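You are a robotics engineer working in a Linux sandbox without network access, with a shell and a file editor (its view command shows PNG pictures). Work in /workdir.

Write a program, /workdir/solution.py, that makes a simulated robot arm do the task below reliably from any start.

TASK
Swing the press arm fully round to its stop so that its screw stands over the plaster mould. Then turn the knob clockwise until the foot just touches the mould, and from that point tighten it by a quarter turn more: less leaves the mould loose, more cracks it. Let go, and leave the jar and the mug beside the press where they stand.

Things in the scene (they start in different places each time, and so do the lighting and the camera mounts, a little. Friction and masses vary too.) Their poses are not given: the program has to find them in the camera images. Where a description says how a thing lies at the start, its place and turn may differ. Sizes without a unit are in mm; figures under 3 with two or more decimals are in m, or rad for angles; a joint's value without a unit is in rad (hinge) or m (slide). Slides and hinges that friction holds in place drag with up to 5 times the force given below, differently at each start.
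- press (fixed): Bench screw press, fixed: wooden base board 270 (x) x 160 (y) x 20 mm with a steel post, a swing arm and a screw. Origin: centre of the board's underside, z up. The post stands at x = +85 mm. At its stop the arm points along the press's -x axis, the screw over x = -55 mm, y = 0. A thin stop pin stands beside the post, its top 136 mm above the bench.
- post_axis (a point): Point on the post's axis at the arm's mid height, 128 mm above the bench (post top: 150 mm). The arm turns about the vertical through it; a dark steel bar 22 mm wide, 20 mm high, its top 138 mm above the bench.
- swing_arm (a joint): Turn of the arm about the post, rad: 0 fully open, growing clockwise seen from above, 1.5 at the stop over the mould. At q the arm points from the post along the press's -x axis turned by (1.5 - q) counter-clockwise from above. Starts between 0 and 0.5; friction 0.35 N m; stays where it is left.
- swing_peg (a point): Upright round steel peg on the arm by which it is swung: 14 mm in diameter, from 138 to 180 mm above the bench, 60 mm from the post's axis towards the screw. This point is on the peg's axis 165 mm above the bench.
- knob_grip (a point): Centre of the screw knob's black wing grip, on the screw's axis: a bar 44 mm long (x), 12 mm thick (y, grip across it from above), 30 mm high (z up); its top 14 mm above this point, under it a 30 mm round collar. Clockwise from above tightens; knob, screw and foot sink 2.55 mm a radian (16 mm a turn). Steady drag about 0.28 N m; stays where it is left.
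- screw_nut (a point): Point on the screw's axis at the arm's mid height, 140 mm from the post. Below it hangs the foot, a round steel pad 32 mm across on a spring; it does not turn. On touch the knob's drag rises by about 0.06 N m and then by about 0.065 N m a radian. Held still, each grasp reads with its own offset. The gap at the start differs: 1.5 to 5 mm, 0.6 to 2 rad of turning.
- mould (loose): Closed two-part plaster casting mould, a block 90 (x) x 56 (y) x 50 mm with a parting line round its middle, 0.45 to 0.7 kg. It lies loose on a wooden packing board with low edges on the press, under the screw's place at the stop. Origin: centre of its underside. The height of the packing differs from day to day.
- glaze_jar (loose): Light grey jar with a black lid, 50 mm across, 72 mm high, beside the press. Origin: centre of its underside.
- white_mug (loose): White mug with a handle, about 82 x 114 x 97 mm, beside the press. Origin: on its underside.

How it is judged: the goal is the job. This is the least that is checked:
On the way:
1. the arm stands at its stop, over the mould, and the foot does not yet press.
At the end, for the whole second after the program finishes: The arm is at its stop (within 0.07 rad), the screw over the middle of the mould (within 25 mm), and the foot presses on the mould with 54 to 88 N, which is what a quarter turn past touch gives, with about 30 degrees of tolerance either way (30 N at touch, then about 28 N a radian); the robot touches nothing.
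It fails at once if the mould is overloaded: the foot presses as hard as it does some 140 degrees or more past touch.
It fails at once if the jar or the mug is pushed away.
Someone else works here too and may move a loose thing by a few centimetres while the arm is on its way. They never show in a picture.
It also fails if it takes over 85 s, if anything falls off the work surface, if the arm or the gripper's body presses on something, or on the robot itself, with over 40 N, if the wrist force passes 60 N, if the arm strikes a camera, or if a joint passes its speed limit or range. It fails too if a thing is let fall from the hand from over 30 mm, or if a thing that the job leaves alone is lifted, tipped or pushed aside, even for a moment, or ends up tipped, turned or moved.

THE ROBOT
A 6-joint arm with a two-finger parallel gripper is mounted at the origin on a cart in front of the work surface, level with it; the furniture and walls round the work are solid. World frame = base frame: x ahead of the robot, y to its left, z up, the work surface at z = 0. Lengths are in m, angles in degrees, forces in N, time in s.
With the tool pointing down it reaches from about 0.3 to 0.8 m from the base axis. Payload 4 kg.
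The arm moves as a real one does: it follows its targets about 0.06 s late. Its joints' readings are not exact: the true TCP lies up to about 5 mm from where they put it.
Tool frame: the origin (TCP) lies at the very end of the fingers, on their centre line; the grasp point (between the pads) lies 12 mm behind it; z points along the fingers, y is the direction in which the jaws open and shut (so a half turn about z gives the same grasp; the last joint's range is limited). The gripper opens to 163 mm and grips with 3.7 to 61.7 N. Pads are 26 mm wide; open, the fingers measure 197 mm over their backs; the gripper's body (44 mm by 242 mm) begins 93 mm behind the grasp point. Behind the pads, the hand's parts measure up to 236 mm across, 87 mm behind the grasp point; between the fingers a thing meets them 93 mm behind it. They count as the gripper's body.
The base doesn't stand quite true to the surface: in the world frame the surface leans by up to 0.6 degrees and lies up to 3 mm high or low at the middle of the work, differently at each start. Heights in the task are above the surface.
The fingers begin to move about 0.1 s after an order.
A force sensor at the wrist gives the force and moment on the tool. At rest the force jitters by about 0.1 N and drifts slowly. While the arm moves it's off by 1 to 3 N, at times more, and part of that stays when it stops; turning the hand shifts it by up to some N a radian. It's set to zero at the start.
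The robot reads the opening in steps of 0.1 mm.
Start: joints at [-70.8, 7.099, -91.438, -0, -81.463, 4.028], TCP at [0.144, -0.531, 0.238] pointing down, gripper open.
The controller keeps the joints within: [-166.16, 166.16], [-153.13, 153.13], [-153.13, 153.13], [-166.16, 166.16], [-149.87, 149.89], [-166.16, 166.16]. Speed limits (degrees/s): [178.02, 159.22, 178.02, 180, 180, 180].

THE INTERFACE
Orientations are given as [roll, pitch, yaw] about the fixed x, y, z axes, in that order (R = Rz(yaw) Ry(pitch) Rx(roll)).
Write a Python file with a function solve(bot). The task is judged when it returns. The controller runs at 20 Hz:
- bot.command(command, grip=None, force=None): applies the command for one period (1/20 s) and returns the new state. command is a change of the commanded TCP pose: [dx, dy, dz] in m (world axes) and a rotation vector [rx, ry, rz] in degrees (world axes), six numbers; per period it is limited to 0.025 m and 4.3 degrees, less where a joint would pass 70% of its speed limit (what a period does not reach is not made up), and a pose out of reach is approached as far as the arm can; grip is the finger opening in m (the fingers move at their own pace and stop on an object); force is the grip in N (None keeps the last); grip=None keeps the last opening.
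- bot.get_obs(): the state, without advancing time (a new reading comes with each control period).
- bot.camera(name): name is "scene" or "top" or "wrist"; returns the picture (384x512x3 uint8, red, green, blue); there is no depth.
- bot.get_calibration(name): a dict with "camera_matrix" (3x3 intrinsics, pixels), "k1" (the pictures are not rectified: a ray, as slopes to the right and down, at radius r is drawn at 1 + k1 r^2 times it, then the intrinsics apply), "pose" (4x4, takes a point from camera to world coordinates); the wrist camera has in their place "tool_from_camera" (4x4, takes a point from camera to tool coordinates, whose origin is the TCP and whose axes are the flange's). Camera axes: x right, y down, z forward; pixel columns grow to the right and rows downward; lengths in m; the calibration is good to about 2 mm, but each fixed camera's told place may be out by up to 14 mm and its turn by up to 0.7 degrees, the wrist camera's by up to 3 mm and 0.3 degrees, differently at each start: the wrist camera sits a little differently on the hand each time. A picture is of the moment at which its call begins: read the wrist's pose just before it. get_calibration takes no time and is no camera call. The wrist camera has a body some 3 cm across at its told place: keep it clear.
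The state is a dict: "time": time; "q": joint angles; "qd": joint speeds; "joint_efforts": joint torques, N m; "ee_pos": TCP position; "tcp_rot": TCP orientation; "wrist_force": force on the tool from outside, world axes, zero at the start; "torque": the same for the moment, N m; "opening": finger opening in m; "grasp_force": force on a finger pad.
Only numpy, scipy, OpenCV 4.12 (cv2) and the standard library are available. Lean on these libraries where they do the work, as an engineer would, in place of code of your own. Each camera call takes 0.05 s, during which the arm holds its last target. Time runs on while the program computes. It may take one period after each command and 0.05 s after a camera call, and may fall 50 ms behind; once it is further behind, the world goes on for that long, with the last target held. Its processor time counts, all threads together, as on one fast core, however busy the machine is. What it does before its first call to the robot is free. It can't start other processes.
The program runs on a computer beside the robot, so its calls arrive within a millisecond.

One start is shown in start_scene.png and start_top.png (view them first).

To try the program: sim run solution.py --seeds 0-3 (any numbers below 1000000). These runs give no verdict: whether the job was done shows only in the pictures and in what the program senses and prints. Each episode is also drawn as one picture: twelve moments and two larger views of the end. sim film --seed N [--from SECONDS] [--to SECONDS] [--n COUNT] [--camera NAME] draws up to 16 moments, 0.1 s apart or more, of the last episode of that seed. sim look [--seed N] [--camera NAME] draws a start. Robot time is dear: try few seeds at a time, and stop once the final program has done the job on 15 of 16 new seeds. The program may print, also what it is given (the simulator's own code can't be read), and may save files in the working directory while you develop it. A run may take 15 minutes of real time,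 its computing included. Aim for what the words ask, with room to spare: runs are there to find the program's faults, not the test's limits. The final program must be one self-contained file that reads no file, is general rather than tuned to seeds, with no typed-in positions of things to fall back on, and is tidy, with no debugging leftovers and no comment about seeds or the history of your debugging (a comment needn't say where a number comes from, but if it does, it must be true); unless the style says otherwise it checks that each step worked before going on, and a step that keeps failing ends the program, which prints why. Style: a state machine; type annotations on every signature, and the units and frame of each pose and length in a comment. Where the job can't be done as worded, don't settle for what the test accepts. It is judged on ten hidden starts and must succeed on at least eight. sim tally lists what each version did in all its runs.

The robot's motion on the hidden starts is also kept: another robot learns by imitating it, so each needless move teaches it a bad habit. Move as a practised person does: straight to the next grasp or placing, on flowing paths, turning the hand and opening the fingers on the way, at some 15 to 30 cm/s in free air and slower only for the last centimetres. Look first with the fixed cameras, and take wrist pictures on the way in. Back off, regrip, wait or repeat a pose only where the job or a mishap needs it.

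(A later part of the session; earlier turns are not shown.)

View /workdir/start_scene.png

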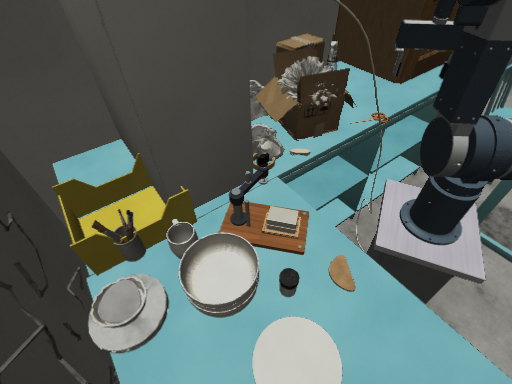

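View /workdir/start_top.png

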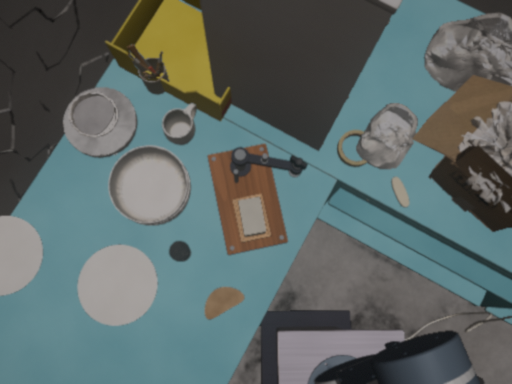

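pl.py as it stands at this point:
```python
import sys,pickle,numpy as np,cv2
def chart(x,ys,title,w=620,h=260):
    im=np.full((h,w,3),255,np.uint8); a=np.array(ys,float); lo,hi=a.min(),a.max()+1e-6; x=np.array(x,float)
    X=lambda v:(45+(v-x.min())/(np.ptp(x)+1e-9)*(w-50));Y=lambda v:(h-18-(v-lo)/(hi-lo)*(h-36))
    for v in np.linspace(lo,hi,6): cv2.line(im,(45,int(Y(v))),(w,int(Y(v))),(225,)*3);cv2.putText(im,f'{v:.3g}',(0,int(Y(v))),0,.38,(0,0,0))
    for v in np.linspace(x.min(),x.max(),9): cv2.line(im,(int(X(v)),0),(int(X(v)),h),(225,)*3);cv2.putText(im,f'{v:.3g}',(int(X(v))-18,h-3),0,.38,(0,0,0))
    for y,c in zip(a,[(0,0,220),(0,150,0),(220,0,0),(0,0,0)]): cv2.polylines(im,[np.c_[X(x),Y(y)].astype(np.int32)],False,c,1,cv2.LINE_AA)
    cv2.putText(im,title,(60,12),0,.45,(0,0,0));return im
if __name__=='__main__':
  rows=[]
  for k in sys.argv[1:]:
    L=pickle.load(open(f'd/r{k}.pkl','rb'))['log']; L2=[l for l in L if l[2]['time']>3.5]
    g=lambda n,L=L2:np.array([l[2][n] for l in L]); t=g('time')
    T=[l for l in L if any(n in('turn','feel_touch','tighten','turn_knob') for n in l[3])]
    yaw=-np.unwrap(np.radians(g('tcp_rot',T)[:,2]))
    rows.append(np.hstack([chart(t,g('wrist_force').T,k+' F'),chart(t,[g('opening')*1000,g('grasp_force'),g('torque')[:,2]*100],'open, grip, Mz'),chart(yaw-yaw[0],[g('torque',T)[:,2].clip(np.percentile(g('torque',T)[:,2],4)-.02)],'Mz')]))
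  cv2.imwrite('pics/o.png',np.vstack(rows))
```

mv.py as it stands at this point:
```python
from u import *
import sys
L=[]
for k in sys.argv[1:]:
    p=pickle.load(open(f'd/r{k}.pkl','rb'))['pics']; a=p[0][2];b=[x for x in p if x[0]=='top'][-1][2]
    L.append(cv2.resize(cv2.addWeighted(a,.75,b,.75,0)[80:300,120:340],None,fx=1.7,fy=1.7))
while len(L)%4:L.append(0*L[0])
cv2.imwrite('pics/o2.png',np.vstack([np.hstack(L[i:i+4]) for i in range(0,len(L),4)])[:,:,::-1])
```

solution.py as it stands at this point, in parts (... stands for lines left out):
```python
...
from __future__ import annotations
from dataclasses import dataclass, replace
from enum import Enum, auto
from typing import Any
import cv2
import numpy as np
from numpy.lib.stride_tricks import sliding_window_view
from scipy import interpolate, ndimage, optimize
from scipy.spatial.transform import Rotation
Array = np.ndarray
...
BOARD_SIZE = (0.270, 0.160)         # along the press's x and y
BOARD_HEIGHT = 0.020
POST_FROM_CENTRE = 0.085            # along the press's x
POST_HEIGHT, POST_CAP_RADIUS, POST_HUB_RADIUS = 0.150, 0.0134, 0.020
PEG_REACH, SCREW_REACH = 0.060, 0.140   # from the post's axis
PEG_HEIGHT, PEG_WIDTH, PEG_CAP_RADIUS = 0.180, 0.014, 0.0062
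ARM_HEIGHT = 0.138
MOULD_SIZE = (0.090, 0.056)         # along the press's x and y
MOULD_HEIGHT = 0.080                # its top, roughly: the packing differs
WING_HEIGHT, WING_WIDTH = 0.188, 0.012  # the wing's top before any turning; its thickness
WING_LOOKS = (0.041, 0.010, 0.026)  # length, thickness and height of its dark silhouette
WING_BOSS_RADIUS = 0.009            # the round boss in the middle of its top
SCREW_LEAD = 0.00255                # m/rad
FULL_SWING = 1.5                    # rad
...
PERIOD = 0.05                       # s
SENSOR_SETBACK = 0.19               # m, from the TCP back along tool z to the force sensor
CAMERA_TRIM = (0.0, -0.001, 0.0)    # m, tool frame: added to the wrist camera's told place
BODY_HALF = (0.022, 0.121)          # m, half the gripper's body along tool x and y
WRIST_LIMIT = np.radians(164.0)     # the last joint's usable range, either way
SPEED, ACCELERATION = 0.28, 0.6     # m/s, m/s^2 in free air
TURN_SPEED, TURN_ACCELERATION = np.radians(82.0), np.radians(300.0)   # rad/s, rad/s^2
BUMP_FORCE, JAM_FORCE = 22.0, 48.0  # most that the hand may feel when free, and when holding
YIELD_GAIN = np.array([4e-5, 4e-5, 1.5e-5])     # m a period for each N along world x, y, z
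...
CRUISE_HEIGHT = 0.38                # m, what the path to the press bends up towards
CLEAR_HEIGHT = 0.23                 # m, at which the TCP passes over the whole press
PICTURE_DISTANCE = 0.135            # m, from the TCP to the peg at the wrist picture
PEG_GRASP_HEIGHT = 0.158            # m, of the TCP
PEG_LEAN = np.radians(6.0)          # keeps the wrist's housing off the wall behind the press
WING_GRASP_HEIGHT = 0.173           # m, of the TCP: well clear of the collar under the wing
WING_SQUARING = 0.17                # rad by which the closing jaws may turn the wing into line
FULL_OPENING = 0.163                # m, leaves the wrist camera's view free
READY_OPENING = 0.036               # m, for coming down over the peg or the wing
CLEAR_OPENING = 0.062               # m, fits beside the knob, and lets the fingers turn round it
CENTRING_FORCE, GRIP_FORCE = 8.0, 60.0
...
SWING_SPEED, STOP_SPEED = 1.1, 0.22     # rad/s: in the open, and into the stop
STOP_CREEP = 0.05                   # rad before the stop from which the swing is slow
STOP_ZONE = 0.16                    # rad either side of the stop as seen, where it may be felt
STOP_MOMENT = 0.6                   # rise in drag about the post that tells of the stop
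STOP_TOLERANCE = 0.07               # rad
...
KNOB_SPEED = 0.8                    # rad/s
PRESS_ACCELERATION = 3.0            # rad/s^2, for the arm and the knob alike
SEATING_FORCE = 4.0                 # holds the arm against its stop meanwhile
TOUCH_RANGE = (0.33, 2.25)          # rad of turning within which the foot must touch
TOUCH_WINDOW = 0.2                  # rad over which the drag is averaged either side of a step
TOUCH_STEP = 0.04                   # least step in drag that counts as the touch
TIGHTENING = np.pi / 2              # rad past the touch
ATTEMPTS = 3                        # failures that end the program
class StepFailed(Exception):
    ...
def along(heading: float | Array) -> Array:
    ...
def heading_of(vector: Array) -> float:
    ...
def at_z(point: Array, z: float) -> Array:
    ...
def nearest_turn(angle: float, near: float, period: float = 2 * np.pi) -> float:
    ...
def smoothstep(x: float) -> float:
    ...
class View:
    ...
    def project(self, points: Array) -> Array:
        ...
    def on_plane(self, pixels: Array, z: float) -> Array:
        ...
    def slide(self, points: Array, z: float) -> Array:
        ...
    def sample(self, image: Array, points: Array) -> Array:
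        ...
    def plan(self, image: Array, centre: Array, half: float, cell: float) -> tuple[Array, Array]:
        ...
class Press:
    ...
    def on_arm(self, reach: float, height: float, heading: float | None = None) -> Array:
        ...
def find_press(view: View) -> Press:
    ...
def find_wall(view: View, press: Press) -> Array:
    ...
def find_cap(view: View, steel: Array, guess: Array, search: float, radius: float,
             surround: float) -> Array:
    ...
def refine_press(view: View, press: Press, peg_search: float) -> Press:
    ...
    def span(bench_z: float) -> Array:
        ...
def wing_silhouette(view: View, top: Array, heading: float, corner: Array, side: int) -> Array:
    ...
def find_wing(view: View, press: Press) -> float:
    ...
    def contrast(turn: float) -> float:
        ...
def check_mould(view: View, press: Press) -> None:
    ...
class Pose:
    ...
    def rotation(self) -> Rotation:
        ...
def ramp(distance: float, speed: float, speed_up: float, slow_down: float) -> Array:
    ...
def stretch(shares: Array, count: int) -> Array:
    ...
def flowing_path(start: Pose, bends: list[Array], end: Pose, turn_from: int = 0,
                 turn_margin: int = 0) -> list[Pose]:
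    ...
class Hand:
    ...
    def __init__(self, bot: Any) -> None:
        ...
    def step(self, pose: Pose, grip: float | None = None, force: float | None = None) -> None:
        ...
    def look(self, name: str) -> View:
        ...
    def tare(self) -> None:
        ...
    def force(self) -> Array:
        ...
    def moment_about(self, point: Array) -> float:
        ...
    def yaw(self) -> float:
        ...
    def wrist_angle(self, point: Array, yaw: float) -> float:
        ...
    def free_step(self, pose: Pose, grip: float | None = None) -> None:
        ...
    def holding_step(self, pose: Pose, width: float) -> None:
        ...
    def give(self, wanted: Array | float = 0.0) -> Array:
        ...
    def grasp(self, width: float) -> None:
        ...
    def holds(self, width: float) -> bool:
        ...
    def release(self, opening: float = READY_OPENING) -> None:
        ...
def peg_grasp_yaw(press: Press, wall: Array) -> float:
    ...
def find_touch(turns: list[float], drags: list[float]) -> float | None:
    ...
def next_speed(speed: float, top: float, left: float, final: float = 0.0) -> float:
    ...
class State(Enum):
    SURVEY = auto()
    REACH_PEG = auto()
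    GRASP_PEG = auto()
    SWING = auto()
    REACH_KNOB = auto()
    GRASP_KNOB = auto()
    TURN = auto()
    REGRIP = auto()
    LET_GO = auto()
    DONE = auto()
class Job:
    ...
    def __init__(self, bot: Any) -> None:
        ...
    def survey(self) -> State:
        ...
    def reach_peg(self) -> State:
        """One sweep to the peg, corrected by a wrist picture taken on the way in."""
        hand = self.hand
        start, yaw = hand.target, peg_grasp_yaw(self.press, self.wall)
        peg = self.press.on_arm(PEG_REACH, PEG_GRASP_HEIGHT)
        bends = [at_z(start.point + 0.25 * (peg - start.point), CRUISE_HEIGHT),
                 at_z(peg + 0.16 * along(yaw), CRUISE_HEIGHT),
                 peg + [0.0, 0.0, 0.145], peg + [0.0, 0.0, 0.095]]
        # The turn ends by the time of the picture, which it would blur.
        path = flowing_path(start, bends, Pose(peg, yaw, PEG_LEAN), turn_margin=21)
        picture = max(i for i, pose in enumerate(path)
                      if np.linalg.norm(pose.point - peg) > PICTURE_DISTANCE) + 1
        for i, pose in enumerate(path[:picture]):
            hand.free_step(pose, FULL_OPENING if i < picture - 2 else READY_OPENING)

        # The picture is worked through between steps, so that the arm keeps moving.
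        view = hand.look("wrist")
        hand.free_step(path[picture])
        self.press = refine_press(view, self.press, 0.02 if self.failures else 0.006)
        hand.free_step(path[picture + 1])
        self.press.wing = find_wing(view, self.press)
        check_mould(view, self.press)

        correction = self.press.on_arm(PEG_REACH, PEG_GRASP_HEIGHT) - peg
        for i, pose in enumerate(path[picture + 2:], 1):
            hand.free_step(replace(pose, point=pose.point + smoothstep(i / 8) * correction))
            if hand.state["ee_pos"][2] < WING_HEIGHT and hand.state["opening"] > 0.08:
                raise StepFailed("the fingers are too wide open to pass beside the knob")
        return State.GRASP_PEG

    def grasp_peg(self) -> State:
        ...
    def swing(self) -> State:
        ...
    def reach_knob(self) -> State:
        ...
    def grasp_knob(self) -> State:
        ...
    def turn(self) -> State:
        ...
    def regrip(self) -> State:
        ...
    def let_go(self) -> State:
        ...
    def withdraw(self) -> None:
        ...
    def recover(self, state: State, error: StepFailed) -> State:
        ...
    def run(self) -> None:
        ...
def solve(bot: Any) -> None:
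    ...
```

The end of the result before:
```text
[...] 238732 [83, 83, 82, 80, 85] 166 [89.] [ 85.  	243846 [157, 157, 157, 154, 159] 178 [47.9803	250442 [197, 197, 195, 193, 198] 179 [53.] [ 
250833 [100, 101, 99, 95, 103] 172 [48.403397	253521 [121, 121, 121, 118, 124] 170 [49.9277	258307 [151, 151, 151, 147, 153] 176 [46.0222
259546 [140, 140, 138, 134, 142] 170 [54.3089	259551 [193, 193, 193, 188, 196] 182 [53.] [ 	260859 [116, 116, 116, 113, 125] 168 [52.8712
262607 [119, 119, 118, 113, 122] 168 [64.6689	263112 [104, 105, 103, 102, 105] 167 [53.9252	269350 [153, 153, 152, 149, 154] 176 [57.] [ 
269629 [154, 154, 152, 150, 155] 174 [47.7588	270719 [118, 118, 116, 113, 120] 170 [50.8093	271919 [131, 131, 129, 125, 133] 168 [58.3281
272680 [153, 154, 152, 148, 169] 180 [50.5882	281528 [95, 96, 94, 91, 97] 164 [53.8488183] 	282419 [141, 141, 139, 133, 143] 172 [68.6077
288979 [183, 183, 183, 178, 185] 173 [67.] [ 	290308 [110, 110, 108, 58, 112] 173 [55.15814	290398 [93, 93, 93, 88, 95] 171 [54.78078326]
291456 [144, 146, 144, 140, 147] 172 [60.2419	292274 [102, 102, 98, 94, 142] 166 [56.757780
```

```bash
cd /workdir; cat solution.py | sed -n '1,470p'; awk 'length>100{print FILENAME": "FNR": "length}' solution.py
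```

```text
"""Swing a bench press's arm to its stop, then screw it a quarter turn past touch.

Unless a comment says otherwise, lengths are in m, angles in rad, forces in N and moments
in N m, and points are in the world frame (x ahead of the robot, y to its left, z up).
A heading is an angle about world z, counter-clockwise from world x. A "height" is above
the bench.
"""
from __future__ import annotations

from dataclasses import dataclass, replace
from enum import Enum, auto
from typing import Any

import cv2
import numpy as np
from numpy.lib.stride_tricks import sliding_window_view
from scipy import interpolate, ndimage, optimize
from scipy.spatial.transform import Rotation

Array = np.ndarray

# The press: lengths and heights in m.
BOARD_SIZE = (0.270, 0.160)         # along the press's x and y
BOARD_HEIGHT = 0.020
POST_FROM_CENTRE = 0.085            # along the press's x
POST_HEIGHT, POST_CAP_RADIUS, POST_HUB_RADIUS = 0.150, 0.0134, 0.020
PEG_REACH, SCREW_REACH = 0.060, 0.140   # from the post's axis
PEG_HEIGHT, PEG_WIDTH, PEG_CAP_RADIUS = 0.180, 0.014, 0.0062
ARM_HEIGHT = 0.138
MOULD_SIZE = (0.090, 0.056)         # along the press's x and y
MOULD_HEIGHT = 0.080                # its top, roughly: the packing differs
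WING_HEIGHT, WING_WIDTH = 0.188, 0.012  # the wing's top before any turning; its thickness
WING_LOOKS = (0.041, 0.010, 0.026)  # length, thickness and height of its dark silhouette
WING_BOSS_RADIUS = 0.009            # the round boss in the middle of its top
SCREW_LEAD = 0.00255                # m/rad
FULL_SWING = 1.5                    # rad

# The robot.
PERIOD = 0.05                       # s
SENSOR_SETBACK = 0.19               # m, from the TCP back along tool z to the force sensor
CAMERA_TRIM = (0.0, -0.001, 0.0)    # m, tool frame: added to the wrist camera's told place
BODY_HALF = (0.022, 0.121)          # m, half the gripper's body along tool x and y
WRIST_LIMIT = np.radians(164.0)     # the last joint's usable range, either way
SPEED, ACCELERATION = 0.28, 0.6     # m/s, m/s^2 in free air
TURN_SPEED, TURN_ACCELERATION = np.radians(82.0), np.radians(300.0)   # rad/s, rad/s^2
BUMP_FORCE, JAM_FORCE = 22.0, 48.0  # most that the hand may feel when free, and when holding
YIELD_GAIN = np.array([4e-5, 4e-5, 1.5e-5])     # m a period for each N along world x, y, z

# The grasps.
CRUISE_HEIGHT = 0.38                # m, what the path to the press bends up towards
CLEAR_HEIGHT = 0.23                 # m, at which the TCP passes over the whole press
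PICTURE_DISTANCE = 0.135            # m, from the TCP to the peg at the wrist picture
PEG_GRASP_HEIGHT = 0.158            # m, of the TCP
PEG_LEAN = np.radians(6.0)          # keeps the wrist's housing off the wall behind the press
WING_GRASP_HEIGHT = 0.173           # m, of the TCP: well clear of the collar under the wing
WING_SQUARING = 0.17                # rad by which the closing jaws may turn the wing into line
FULL_OPENING = 0.163                # m, leaves the wrist camera's view free
READY_OPENING = 0.036               # m, for coming down over the peg or the wing
CLEAR_OPENING = 0.062               # m, fits beside the knob, and lets the fingers turn round it
CENTRING_FORCE, GRIP_FORCE = 8.0, 60.0

# The swing.
SWING_SPEED, STOP_SPEED = 1.1, 0.22     # rad/s: in the open, and into the stop
STOP_CREEP = 0.05                   # rad before the stop from which the swing is slow
STOP_ZONE = 0.16                    # rad either side of the stop as seen, where it may be felt
STOP_MOMENT = 0.6                   # rise in drag about the post that tells of the stop
STOP_TOLERANCE = 0.07               # rad

# The tightening.
KNOB_SPEED = 0.8                    # rad/s
PRESS_ACCELERATION = 3.0            # rad/s^2, for the arm and the knob alike
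SEATING_FORCE = 4.0                 # holds the arm against its stop meanwhile
TOUCH_RANGE = (0.33, 2.25)          # rad of turning within which the foot must touch
TOUCH_WINDOW = 0.2                  # rad over which the drag is averaged either side of a step
TOUCH_STEP = 0.04                   # least step in drag that counts as the touch
TIGHTENING = np.pi / 2              # rad past the touch

ATTEMPTS = 3                        # failures that end the program


class StepFailed(Exception):
    """A step did not have its expected result."""


def along(heading: float | Array) -> Array:
    """Horizontal unit vector(s), world frame, with the given heading(s)."""
    return np.stack([np.cos(heading), np.sin(heading), np.zeros_like(heading)], axis=-1)


def heading_of(vector: Array) -> float:
    """Heading of a world vector."""
    return float(np.arctan2(vector[1], vector[0]))


def at_z(point: Array, z: float) -> Array:
    """The world point(s) with z replaced."""
    return np.concatenate([point[..., :2], np.full(point.shape[:-1] + (1,), z)], axis=-1)


def nearest_turn(angle: float, near: float, period: float = 2 * np.pi) -> float:
    """The angle, shifted by whole periods to lie as close to `near` as it can."""
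    return angle + period * round((near - angle) / period)


def smoothstep(x: float) -> float:
    """Rises smoothly from 0 to 1 as x goes from 0 to 1."""
    x = min(max(x, 0.0), 1.0)
    return x * x * (3 - 2 * x)


# ------------------------------------------------------------------------------ seeing

@dataclass
class View:
    """A picture and the camera that took it."""
    rgb: Array
    matrix: Array       # intrinsics, pixels
    k1: float
    pose: Array         # 4x4, camera to world, m

    def project(self, points: Array) -> Array:
        """Pixels (column, row) of world points."""
        local = (points - self.pose[:3, 3]) @ self.pose[:3, :3]
        slope = local[..., :2] / local[..., 2:]
        slope = slope * (1 + self.k1 * (slope ** 2).sum(-1, keepdims=True))
        return slope * np.diag(self.matrix)[:2] + self.matrix[:2, 2]

    def on_plane(self, pixels: Array, z: float) -> Array:
        """World points at the given z that are drawn at the pixels (n x 2)."""
        slopes = cv2.undistortPoints(pixels.reshape(-1, 1, 2).astype(float), self.matrix,
                                     np.array([self.k1, 0.0, 0.0, 0.0]))[:, 0]
        rays = np.c_[slopes, np.ones(len(slopes))] @ self.pose[:3, :3].T
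        return self.slide(self.pose[:3, 3] + rays, z)

    def slide(self, points: Array, z: float) -> Array:
        """World points moved along their lines of sight to the given z."""
        eye = self.pose[:3, 3]
        return eye + (points - eye) * (z - eye[2]) / (points[..., 2:] - eye[2])

    def sample(self, image: Array, points: Array) -> Array:
        """Values of a one-channel image at world points."""
        pixels = self.project(points)
        return ndimage.map_coordinates(image, [pixels[..., 1], pixels[..., 0]], output=float,
                                       order=1, mode="nearest")

    def plan(self, image: Array, centre: Array, half: float, cell: float) -> tuple[Array, Array]:
        """The image redrawn on a level square round a world point, and each cell's world point."""
        ticks = np.arange(-half, half, cell)
        x, y = np.meshgrid(ticks, ticks)
        points = centre + np.stack([x, y, np.zeros_like(x)], axis=-1)
        pixels = self.project(points).astype(np.float32)
        return cv2.remap(image, pixels, None, cv2.INTER_LINEAR,
                         borderMode=cv2.BORDER_REPLICATE), points


@dataclass
class Press:
    """What is known of the press."""
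    post: Array             # m, world: where the post's axis meets the bench
    stop: float             # heading of the arm at its stop
    arm: float              # heading of the arm now
    wing: float = 0.0       # heading of the knob's wing less that of the arm

    def on_arm(self, reach: float, height: float, heading: float | None = None) -> Array:
        """World point `reach` out along the arm (as it stands, or at `heading`), at a height."""
        return self.post + reach * along(self.arm if heading is None else heading) + [0, 0, height]


def find_press(view: View) -> Press:
    """Find the press in the top picture: the wooden board, its mould end and the dark arm."""
    red, green, blue = cv2.split(view.rgb.astype(np.float32))
    outlines = []
    for redness in (1.15, 1.3, 1.45):   # the stricter ones part the board from paler wood
        wood = (red > 1.3 * blue) & (red > redness * green) & (red > 30)
        outlines += cv2.findContours(wood.astype(np.uint8), cv2.RETR_EXTERNAL,
                                     cv2.CHAIN_APPROX_NONE)[0]
    boards = []
    for outline in outlines:
        if len(outline) > 60:
            edge_mm = 1000 * view.on_plane(outline, BOARD_HEIGHT)[:, :2]
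            centre_mm, size_mm, degrees = cv2.minAreaRect(edge_mm.astype(np.float32))
            misfit = np.abs(np.sort(size_mm)[::-1] / 1000 - BOARD_SIZE).sum()
            boards.append((misfit, centre_mm, degrees + 90 * (size_mm[0] < size_mm[1])))
    if not boards or min(boards)[0] > 0.05:
        raise StepFailed("no board of the press's size in the top picture")
    _, centre_mm, degrees = min(boards)
    centre = np.array([*centre_mm, 0.0]) / 1000

    ends = np.radians([degrees, degrees + 180])
    mould_places = at_z(centre + (SCREW_REACH - POST_FROM_CENTRE) * along(ends), MOULD_HEIGHT)
    stop = float(ends[view.sample(cv2.blur(blue, (9, 9)), mould_places).argmax()])
    post = centre - POST_FROM_CENTRE * along(stop)

    headings = stop + np.arange(0.0, FULL_SWING + 0.1, 0.01)
    reaches = np.r_[np.linspace(0.028, 0.046, 8), np.linspace(0.08, 0.15, 12)]  # round the peg
    spokes = post + along(headings)[:, None] * reaches[:, None]
    brightness = view.sample(np.maximum(red, green), at_z(spokes, ARM_HEIGHT)).mean(axis=1)
    return Press(post, stop, float(headings[ndimage.gaussian_filter1d(brightness, 3).argmin()]))


def find_wall(view: View, press: Press) -> Array:
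    """Outline on the bench of the grey wall behind the press: n x 3, from the post, world axes."""
    plan, points = view.plan(view.rgb, press.post, 0.30, 0.004)
    _, saturation, value = cv2.split(cv2.cvtColor(plan, cv2.COLOR_RGB2HSV))
    behind = (points - press.post) @ along(heading_of(press.post)) > -0.05
    grey = (behind & (saturation < 85) & (plan[..., 2] < 1.15 * plan[..., 0])
            & (value < np.percentile(value, 70)))
    solid = cv2.morphologyEx(grey.astype(np.uint8), cv2.MORPH_OPEN, np.ones((13, 13), np.uint8))
    outlines = cv2.findContours(solid, cv2.RETR_EXTERNAL, cv2.CHAIN_APPROX_NONE)[0]
    if not outlines:
        return np.empty((0, 3))
    columns, rows = max(outlines, key=cv2.contourArea)[:, 0].T
    return points[rows, columns] - press.post


def find_cap(view: View, steel: Array, guess: Array, search: float, radius: float,
             surround: float) -> Array:
    """World centre of a bright level disc within `search` of the world point `guess`."""
    cell = 0.0008
    plan, points = view.plan(steel, guess, search + surround, cell)
    n = int(surround / cell)
    distance = cell * np.hypot(*np.mgrid[-n:n + 1, -n:n + 1])
    disc = np.clip((radius - distance) / cell + 0.5, 0, 1)
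    ring = (distance <= surround) - disc
    contrast = cv2.matchTemplate(plan, (disc / disc.sum() - ring / ring.sum()).astype(np.float32),
                                 cv2.TM_CCORR)
    _, best, _, (column, row) = cv2.minMaxLoc(contrast)
    if best < 10:
        raise StepFailed("the post or the peg does not show in the wrist picture")
    centre = points[row + n, column + n]

    # Fit a circle to the steepest fall in brightness along each spoke.
    spokes = along(np.linspace(0, 2 * np.pi, 40, endpoint=False))
    radii = radius + np.linspace(-0.003, 0.003, 41)
    profiles = view.sample(steel, centre + spokes[:, None] * radii[:, None])
    rim = radii[ndimage.gaussian_filter1d(profiles, 3, order=1, mode="nearest").argmin(axis=1)]
    design = np.c_[spokes[:, :2], np.ones(len(spokes))]
    fit_mm = optimize.least_squares(lambda x: design @ x - 1000 * rim, [0, 0, 1000 * radius],
                                    jac=lambda x: design, loss="cauchy", f_scale=0.3,
                                    max_nfev=12).x
    return centre + at_z(fit_mm / 1000, 0.0)


def refine_press(view: View, press: Press, peg_search: float) -> Press:
    """Place the post and the arm from a wrist picture; the peg's known reach gives the bench's z.

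    The peg is looked for within `peg_search` of its expected place beside the post.
    """
    channels = cv2.split(view.rgb.astype(np.float32))
    post = find_cap(view, np.minimum(channels[0], channels[2]), at_z(press.post, POST_HEIGHT),
                    0.04, POST_CAP_RADIUS, POST_HUB_RADIUS)

    # The peg's cap has the colour of the post's, which sets it off from the bench and the board.
    cap = post + 0.5 * POST_CAP_RADIUS * along(np.arange(6.0))
    likeness = [channel / float(view.sample(channel, cap).mean()) for channel in channels]
    steel = 100 * np.maximum(2 * np.minimum.reduce(likeness) - np.maximum.reduce(likeness), 0.4)
    peg = find_cap(view, steel, at_z(post + PEG_REACH * along(press.arm), PEG_HEIGHT),
                   peg_search, PEG_CAP_RADIUS, 1.5 * PEG_CAP_RADIUS)

    def span(bench_z: float) -> Array:
        """World vector from the post's cap to the peg's, if the bench lay at that z."""
        return view.slide(peg, bench_z + PEG_HEIGHT) - view.slide(post, bench_z + POST_HEIGHT)

    level = optimize.newton(lambda z: np.hypot(*span(z)[:2]) - PEG_REACH, 0.0, x1=0.005)
    if abs(level) > 0.02:
        raise StepFailed("the peg is not at its distance from the post in the wrist picture")
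    bench_z = float(np.clip(level / 2, -0.004, 0.004))  # as noisy as the bench's z is uncertain
    return replace(press, post=at_z(view.slide(post, bench_z + POST_HEIGHT), bench_z),
                   arm=nearest_turn(heading_of(span(bench_z)), press.arm))


def wing_silhouette(view: View, top: Array, heading: float, corner: Array, side: int) -> Array:
    """Mask of the wing, its top at a world point, in the square of pixels that begins at `corner`."""
    length, width, height = WING_LOOKS
    section = [(0.0, 0.0), (-width / 2, -width / 3), (width / 2, -width / 3),
               (-width / 2, -height), (width / 2, -height)]     # m, knob frame: y, z
    bar = [top + x * along(heading) + y * along(heading + np.pi / 2) + [0.0, 0.0, z]
           for x in (-length / 2, length / 2) for y, z in section]
    boss = at_z(top + WING_BOSS_RADIUS * along(np.linspace(0, 2 * np.pi, 16)), top[2] - 0.003)
    mask = np.zeros((side, side), np.uint8)
    for part in (np.array(bar), boss):
        pixels = 16 * (view.project(part) - corner)
        cv2.fillConvexPoly(mask, cv2.convexHull(pixels.astype(np.int32)), 1, shift=4)
    return mask > 0


def find_wing(view: View, press: Press) -> float:
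    """Heading of the knob's black wing less that of the arm, from the edge of its silhouette."""
    side, play = 112, 2         # pixels: the square looked at, and how far the wing may be out
    top = press.on_arm(SCREW_REACH, WING_HEIGHT)
    corner = np.round(view.project(top - [0.0, 0.0, WING_LOOKS[2] / 2])) - side // 2
    patch = cv2.getRectSubPix(view.rgb, (side + 2 * play,) * 2, tuple(corner + (side - 1) / 2))
    value = patch.max(axis=2).astype(np.float32)
    lightness = np.log(np.maximum(value - np.percentile(value, 2), 0.0) + 15.0, dtype=np.float32)
    curvature = cv2.Laplacian(cv2.GaussianBlur(lightness, (0, 0), 1.0), cv2.CV_32F)
    shifted = sliding_window_view(curvature, (side, side)).reshape(-1, side * side)

    def contrast(turn: float) -> float:
        """The outward rise in lightness summed round the silhouette (by the divergence theorem)."""
        mask = wing_silhouette(view, top, press.arm + turn, corner, side)
        return float((shifted @ mask.ravel().astype(np.float32)).max())

    turn = max(np.radians(np.arange(-90, 90, 5)), key=contrast)
    turn = max(turn + np.radians(np.arange(-4, 5, 2)), key=contrast)
    if contrast(turn) < 18:
        raise StepFailed("the knob does not show in the wrist picture")
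    return float(turn)


def check_mould(view: View, press: Press) -> None:
    """Check that the mould, rather than bare wood, lies under the screw's place at the stop."""
    x, y = np.meshgrid(*(np.linspace(-0.4, 0.4, 9) * size for size in MOULD_SIZE))
    points = (press.on_arm(SCREW_REACH, MOULD_HEIGHT, press.stop)
              + np.outer(x, along(press.stop)) + np.outer(y, along(press.stop + np.pi / 2)))
    pixels = view.project(points)
    seen = points[((pixels >= 0) & (pixels < view.rgb.shape[1::-1])).all(axis=1)]
    wood = view.sample(view.rgb[..., 0], seen) > 1.7 * view.sample(view.rgb[..., 2], seen)
    if len(seen) > len(points) / 4 and wood.mean() > 0.45:
        raise StepFailed("the mould does not lie under the screw's place")


# ------------------------------------------------------------------------------ moving

@dataclass
class Pose:
    """A pose of the hand, fingers down."""
    point: Array        # m, world: the TCP
    yaw: float          # heading of tool x (the camera's side); counts whole turns
    lean: float = 0.0   # rad, about the jaws' axis: the wrist tips towards the camera's side

    def rotation(self) -> Rotation:
        """Tool to world."""
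        return Rotation.from_euler("xyz", [np.pi, self.lean, self.yaw])


def ramp(distance: float, speed: float, speed_up: float, slow_down: float) -> Array:
    """Share of a distance covered after each period, under a trapezoid of speed."""
    distance = max(abs(distance), 1e-6)
    peak = min(speed, np.sqrt(2 * distance / (1 / speed_up + 1 / slow_down)))
    total = distance / peak + peak / speed_up / 2 + peak / slow_down / 2
    times = np.arange(PERIOD / 2, total + PERIOD / 2, PERIOD)
    speeds = np.minimum(np.minimum(speed_up * times, slow_down * (total - times)), peak)
    covered = np.cumsum(np.maximum(speeds, 1e-9))
    return covered / covered[-1]


def stretch(shares: Array, count: int) -> Array:
    """A ramp slowed down to last `count` periods."""
    return np.interp(np.arange(1, count + 1) / count, np.linspace(0, 1, len(shares) + 1),
                     np.r_[0.0, shares])


def flowing_path(start: Pose, bends: list[Array], end: Pose, turn_from: int = 0,
                 turn_margin: int = 0) -> list[Pose]:
    """One pose a period along the Bezier curve with the world points `bends` as inner controls.

    The hand turns on the way: from period `turn_from` until `turn_margin` periods before the end.
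    """
    controls = np.array([start.point, *bends, end.point])
    curve = interpolate.BPoly(controls[:, None], [0, 1])(np.linspace(0, 1, 200))
    arc = np.r_[0.0, np.cumsum(np.linalg.norm(np.diff(curve, axis=0), axis=1))]
    moves = ramp(arc[-1], SPEED, ACCELERATION, ACCELERATION / 2)
    turns = ramp(end.yaw - start.yaw, TURN_SPEED, TURN_ACCELERATION, TURN_ACCELERATION)
    count = max(len(moves), turn_from + len(turns) + turn_margin)
    points = np.column_stack([np.interp(arc[-1] * stretch(moves, count), arc, coordinate)
                              for coordinate in curve.T])
    turns = np.r_[np.zeros(turn_from), stretch(turns, count - turn_from - turn_margin),
                  np.ones(turn_margin)]
    return [Pose(point, start.yaw + share * (end.yaw - start.yaw),
                 start.lean + share * (end.lean - start.lean))
            for point, share in zip(points, turns)]


class Hand:
    """The robot, commanded by absolute poses."""

    def __init__(self, bot: Any) -> None:
        self.bot = bot
        self.state = bot.get_obs()
        self.target = Pose(np.array(self.state["ee_pos"]), np.radians(self.state["tcp_rot"][2]))
        self.start_yaw = self.target.yaw
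        # m: how far the arm's plane passes beside the base's axis
        self.side_offset = float(self.target.point
                                 @ along(np.radians(self.state["q"][0]) - np.pi / 2))
        self.fixed_offset = np.zeros(3)     # N, world: the force sensor's offset...
        self.turning_offset = 0j            # N, x + iy: ...and the part that turns with the hand

    def step(self, pose: Pose, grip: float | None = None, force: float | None = None) -> None:
        """Command a nearby pose for one period; `grip` is the opening in m."""
        turn = (pose.rotation() * self.target.rotation().inv()).as_rotvec(degrees=True)
        self.state = self.bot.command([*(pose.point - self.target.point), *turn], grip, force)
        self.target = pose

    def look(self, name: str) -> View:
        """Take a picture with the named camera."""
        calibration = self.bot.get_calibration(name)
        if name == "wrist":
            state = self.bot.get_obs()
            tool = np.eye(4)                # tool to world
            tool[:3, :3] = Rotation.from_euler("xyz", state["tcp_rot"], degrees=True).as_matrix()
            tool[:3, 3] = state["ee_pos"] + tool[:3, :3] @ CAMERA_TRIM
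            pose = tool @ calibration["tool_from_camera"]
        else:
            pose = np.array(calibration["pose"])
        return View(self.bot.camera(name), np.array(calibration["camera_matrix"]),
                    calibration["k1"], pose)

    def tare(self) -> None:
        """Take the present force as zero; the hand must be touching nothing."""
        reading = self.state["wrist_force"]
        chord = np.exp(1j * self.yaw()) - np.exp(1j * self.start_yaw)
        if abs(chord) > 1.0:
            self.turning_offset = complex(reading[0], reading[1]) / chord
        self.fixed_offset += self.force()

    def force(self) -> Array:
        """Force on the hand from what it touches, world frame."""
        offset = self.turning_offset * (np.exp(1j * self.yaw()) - np.exp(1j * self.start_yaw))
        return self.state["wrist_force"] - self.fixed_offset - [offset.real, offset.imag, 0.0]

    def moment_about(self, point: Array) -> float:
        """Counter-clockwise moment on the hand about the vertical through a world point."""
        sensor = self.state["ee_pos"] - self.target.rotation().apply([0.0, 0.0, SENSOR_SETBACK])
        return float(self.state["torque"][2] + np.cross(sensor - point, self.force())[2])

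    def yaw(self) -> float:
        """Measured heading of tool x."""
        return nearest_turn(np.radians(self.state["tcp_rot"][2]), self.target.yaw)

    def wrist_angle(self, point: Array, yaw: float) -> float:
        """The last joint's angle with the TCP at a world point, upright, at the given yaw."""
        return heading_of(point) + np.arcsin(self.side_offset / np.hypot(*point[:2])) - yaw

    def free_step(self, pose: Pose, grip: float | None = None) -> None:
        """A step that should meet nothing."""
        self.step(pose, grip)
        if np.linalg.norm(self.force()) > BUMP_FORCE:
            raise StepFailed("the hand met something on its way")

    def holding_step(self, pose: Pose, width: float) -> None:
        """A step that leads a part of the press, `width` across, between the fingers."""
        self.step(pose)
        if not self.holds(width):
            raise StepFailed("the grip was lost")
        if np.linalg.norm(self.force()) > JAM_FORCE:
            raise StepFailed("the press is jammed")

    def give(self, wanted: Array | float = 0.0) -> Array:
        """World shift by which to yield this period, so that the force nears `wanted` (world)."""
        return np.clip(YIELD_GAIN * (self.force() - wanted), -0.001, 0.001)

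    def grasp(self, width: float) -> None:
        """Close softly on a fixed thing `width` across, let it centre the hand, then grip it."""
        self.tare()
        jaws = along(self.target.yaw + np.pi / 2)
        force = CENTRING_FORCE
        for _ in range(30):
            shift = 2 * jaws * (self.give() @ jaws)
            self.step(replace(self.target, point=self.target.point + shift), 0.0, force)
            closed = self.state["opening"] < width + 0.002
            balanced = (self.state["grasp_force"] > CENTRING_FORCE / 2
                        and abs(self.force() @ jaws) < CENTRING_FORCE)
            if closed or balanced:
                force = GRIP_FORCE
            if closed and self.state["grasp_force"] > 0.8 * GRIP_FORCE:
                break
        if not self.holds(width):
            raise StepFailed(f"the fingers closed to {1000 * self.state['opening']:.0f} mm "
                             f"on a thing of {1000 * width:.0f} mm")

solution.py: 273: 102
```

```bash
cd /workdir; cat > ed13.py <<'E'
s=open('solution.py').read()
def sub(a,b):
    global s
    assert a in s,a; s=s.replace(a,b)
sub("""    bench_z = float(np.clip(level / 2, -0.004, 0.004))  # as noisy as the bench's z is uncertain
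""","""    # The reading is about as uncertain as the nominal z = 0, so the two are averaged.
    bench_z = float(np.clip(level / 2, -0.004, 0.004))
""")
sub("Mask of the wing, its top at a world point, in the square of pixels that begins at `corner`.","Mask of the wing, its top at a world point, in a square of pixels from `corner`.")
sub('''< WING_HEIGHT and hand.state["opening"] > 0.08''','''< WING_HEIGHT + 0.01 and hand.state["opening"] > 0.08''')
open('solution.py','w').write(s)
E
python3 ed13.py; awk 'length>100' solution.py; cat solution.py wrap.txt > dbg.py; sim run dbg.py --seeds 200-207 | tee out.txt | grep -v drawn;  K=$(grep -oP 'log \K\d+' out.txt); python3 an.py $K; python3 pl.py $K; python3 mv.py $K
```

View /workdir/pics/o.png

View /workdir/pics/o3.png

View /workdir/pics/o2.png

```text
seed 200: ran (14.8 s)
  peaks (forces smoothed over 0.04 s; joint_speed as a share of its limit): {'wrist_N': 16.17, 'joint_speed': 0.46}
  printed:
    Done: the foot touched after 62 degrees and the knob was turned 90 degrees more.
    log 262072
seed 201: ran (16.35 s)
  peaks (forces smoothed over 0.04 s; joint_speed as a share of its limit): {'wrist_N': 20.05, 'joint_speed': 0.47}
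  printed:
    Done: the foot touched after 111 degrees and the knob was turned 90 degrees more.
    log 243258
seed 202: ran (15.4 s)
  peaks (forces smoothed over 0.04 s; joint_speed as a share of its limit): {'wrist_N': 17.71, 'joint_speed': 0.47}
  printed:
    Done: the foot touched after 80 degrees and the knob was turned 90 degrees more.
    log 285742
seed 203: ran (14.8 s)
  peaks (forces smoothed over 0.04 s; joint_speed as a share of its limit): {'wrist_N': 21.09, 'joint_speed': 0.48}
  printed:
    Done: the foot touched after 56 degrees and the knob was turned 90 degrees more.
    log 246501
seed 204: ran (16.0 s)
  peaks (forces smoothed over 0.04 s; joint_speed as a share of its limit): {'wrist_N': 18.25, 'joint_speed': 0.47}
  printed:
    Done: the foot touched after 107 degrees and the knob was turned 90 degrees more.
    log 256162
seed 205: ran (14.85 s)
  peaks (forces smoothed over 0.04 s; joint_speed as a share of its limit): {'wrist_N': 18.04, 'joint_speed': 0.41}
  printed:
    Done: the foot touched after 66 degrees and the knob was turned 90 degrees more.
    log 251744
seed 206: ran (15.15 s)
  peaks (forces smoothed over 0.04 s; joint_speed as a share of its limit): {'wrist_N': 18.04, 'joint_speed': 0.47}
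  printed:
    Done: the foot touched after 77 degrees and the knob was turned 90 degrees more.
    log 260338
seed 207: ran (14.55 s)
  peaks (forces smoothed over 0.04 s; joint_speed as a share of its limit): {'wrist_N': 24.12, 'joint_speed': 0.42}
  printed:
    Done: the foot touched after 60 degrees and the knob was turned 90 degrees more.
    log 253208
8 run
262072 yaw -14 q0 0.02 wing -30 z -0.0008 pegerr 1.6 1.4 knoberr -0.1 orbit [5.2 3.7 6.3] stall -0.007 knob 0.006 0.016 q6 -108 43 wall 38 op 39
243258 yaw 7 q0 0.07 wing 2 z -0.002 pegerr 1.3 0.3 knoberr 2.4 orbit [2.7 1.8 8.4] stall -0.019 knob 0.012 0.013 q6 -155 45 wall 93 op 39
285742 yaw 17 q0 0.25 wing -12 z -0.0022 pegerr 1.5 -0.6 knoberr 1.2 orbit [0.3 0.3 7. ] stall -0.005 knob -0.002 -0.001 q6 -151 18 wall 103 op 39
246501 yaw 17 q0 0.09 wing -25 z -0.0023 pegerr 1.3 2.2 knoberr 0.2 orbit [0.3 0.8 5.9] stall 0.031 knob 0.016 0.011 q6 -143 1 wall 75 op 39
256162 yaw -11 q0 0.04 wing -7 z -0.0002 pegerr 1.6 0.0 knoberr 1.6 orbit [3.1 2.6 8.2] stall -0.008 knob 0.008 0.013 q6 -127 68 wall 61 op 39
251744 yaw -30 q0 0.22 wing -30 z -0.0004 pegerr 1.0 0.5 knoberr -1.7 orbit [5.7 4.9 6.4] stall -0.07 knob -0.005 0.004 q6 -88 67 wall 53 op 39
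260338 yaw 14 q0 0.43 wing -2 z -0.0032 pegerr 1.0 1.7 knoberr 1.3 orbit [5.7 3.5 6.8] stall -0.007 knob 0.017 0.015 q6 -159 6 wall 60 op 44
253208 yaw -12 q0 0.28 wing -20 z -0.0013 pegerr 1.3 -0.5 knoberr 0.1 orbit [6.8 3.9 6.1] stall -0.053 knob -0.011 -0.007 q6 -110 38 wall 131 op 39
```

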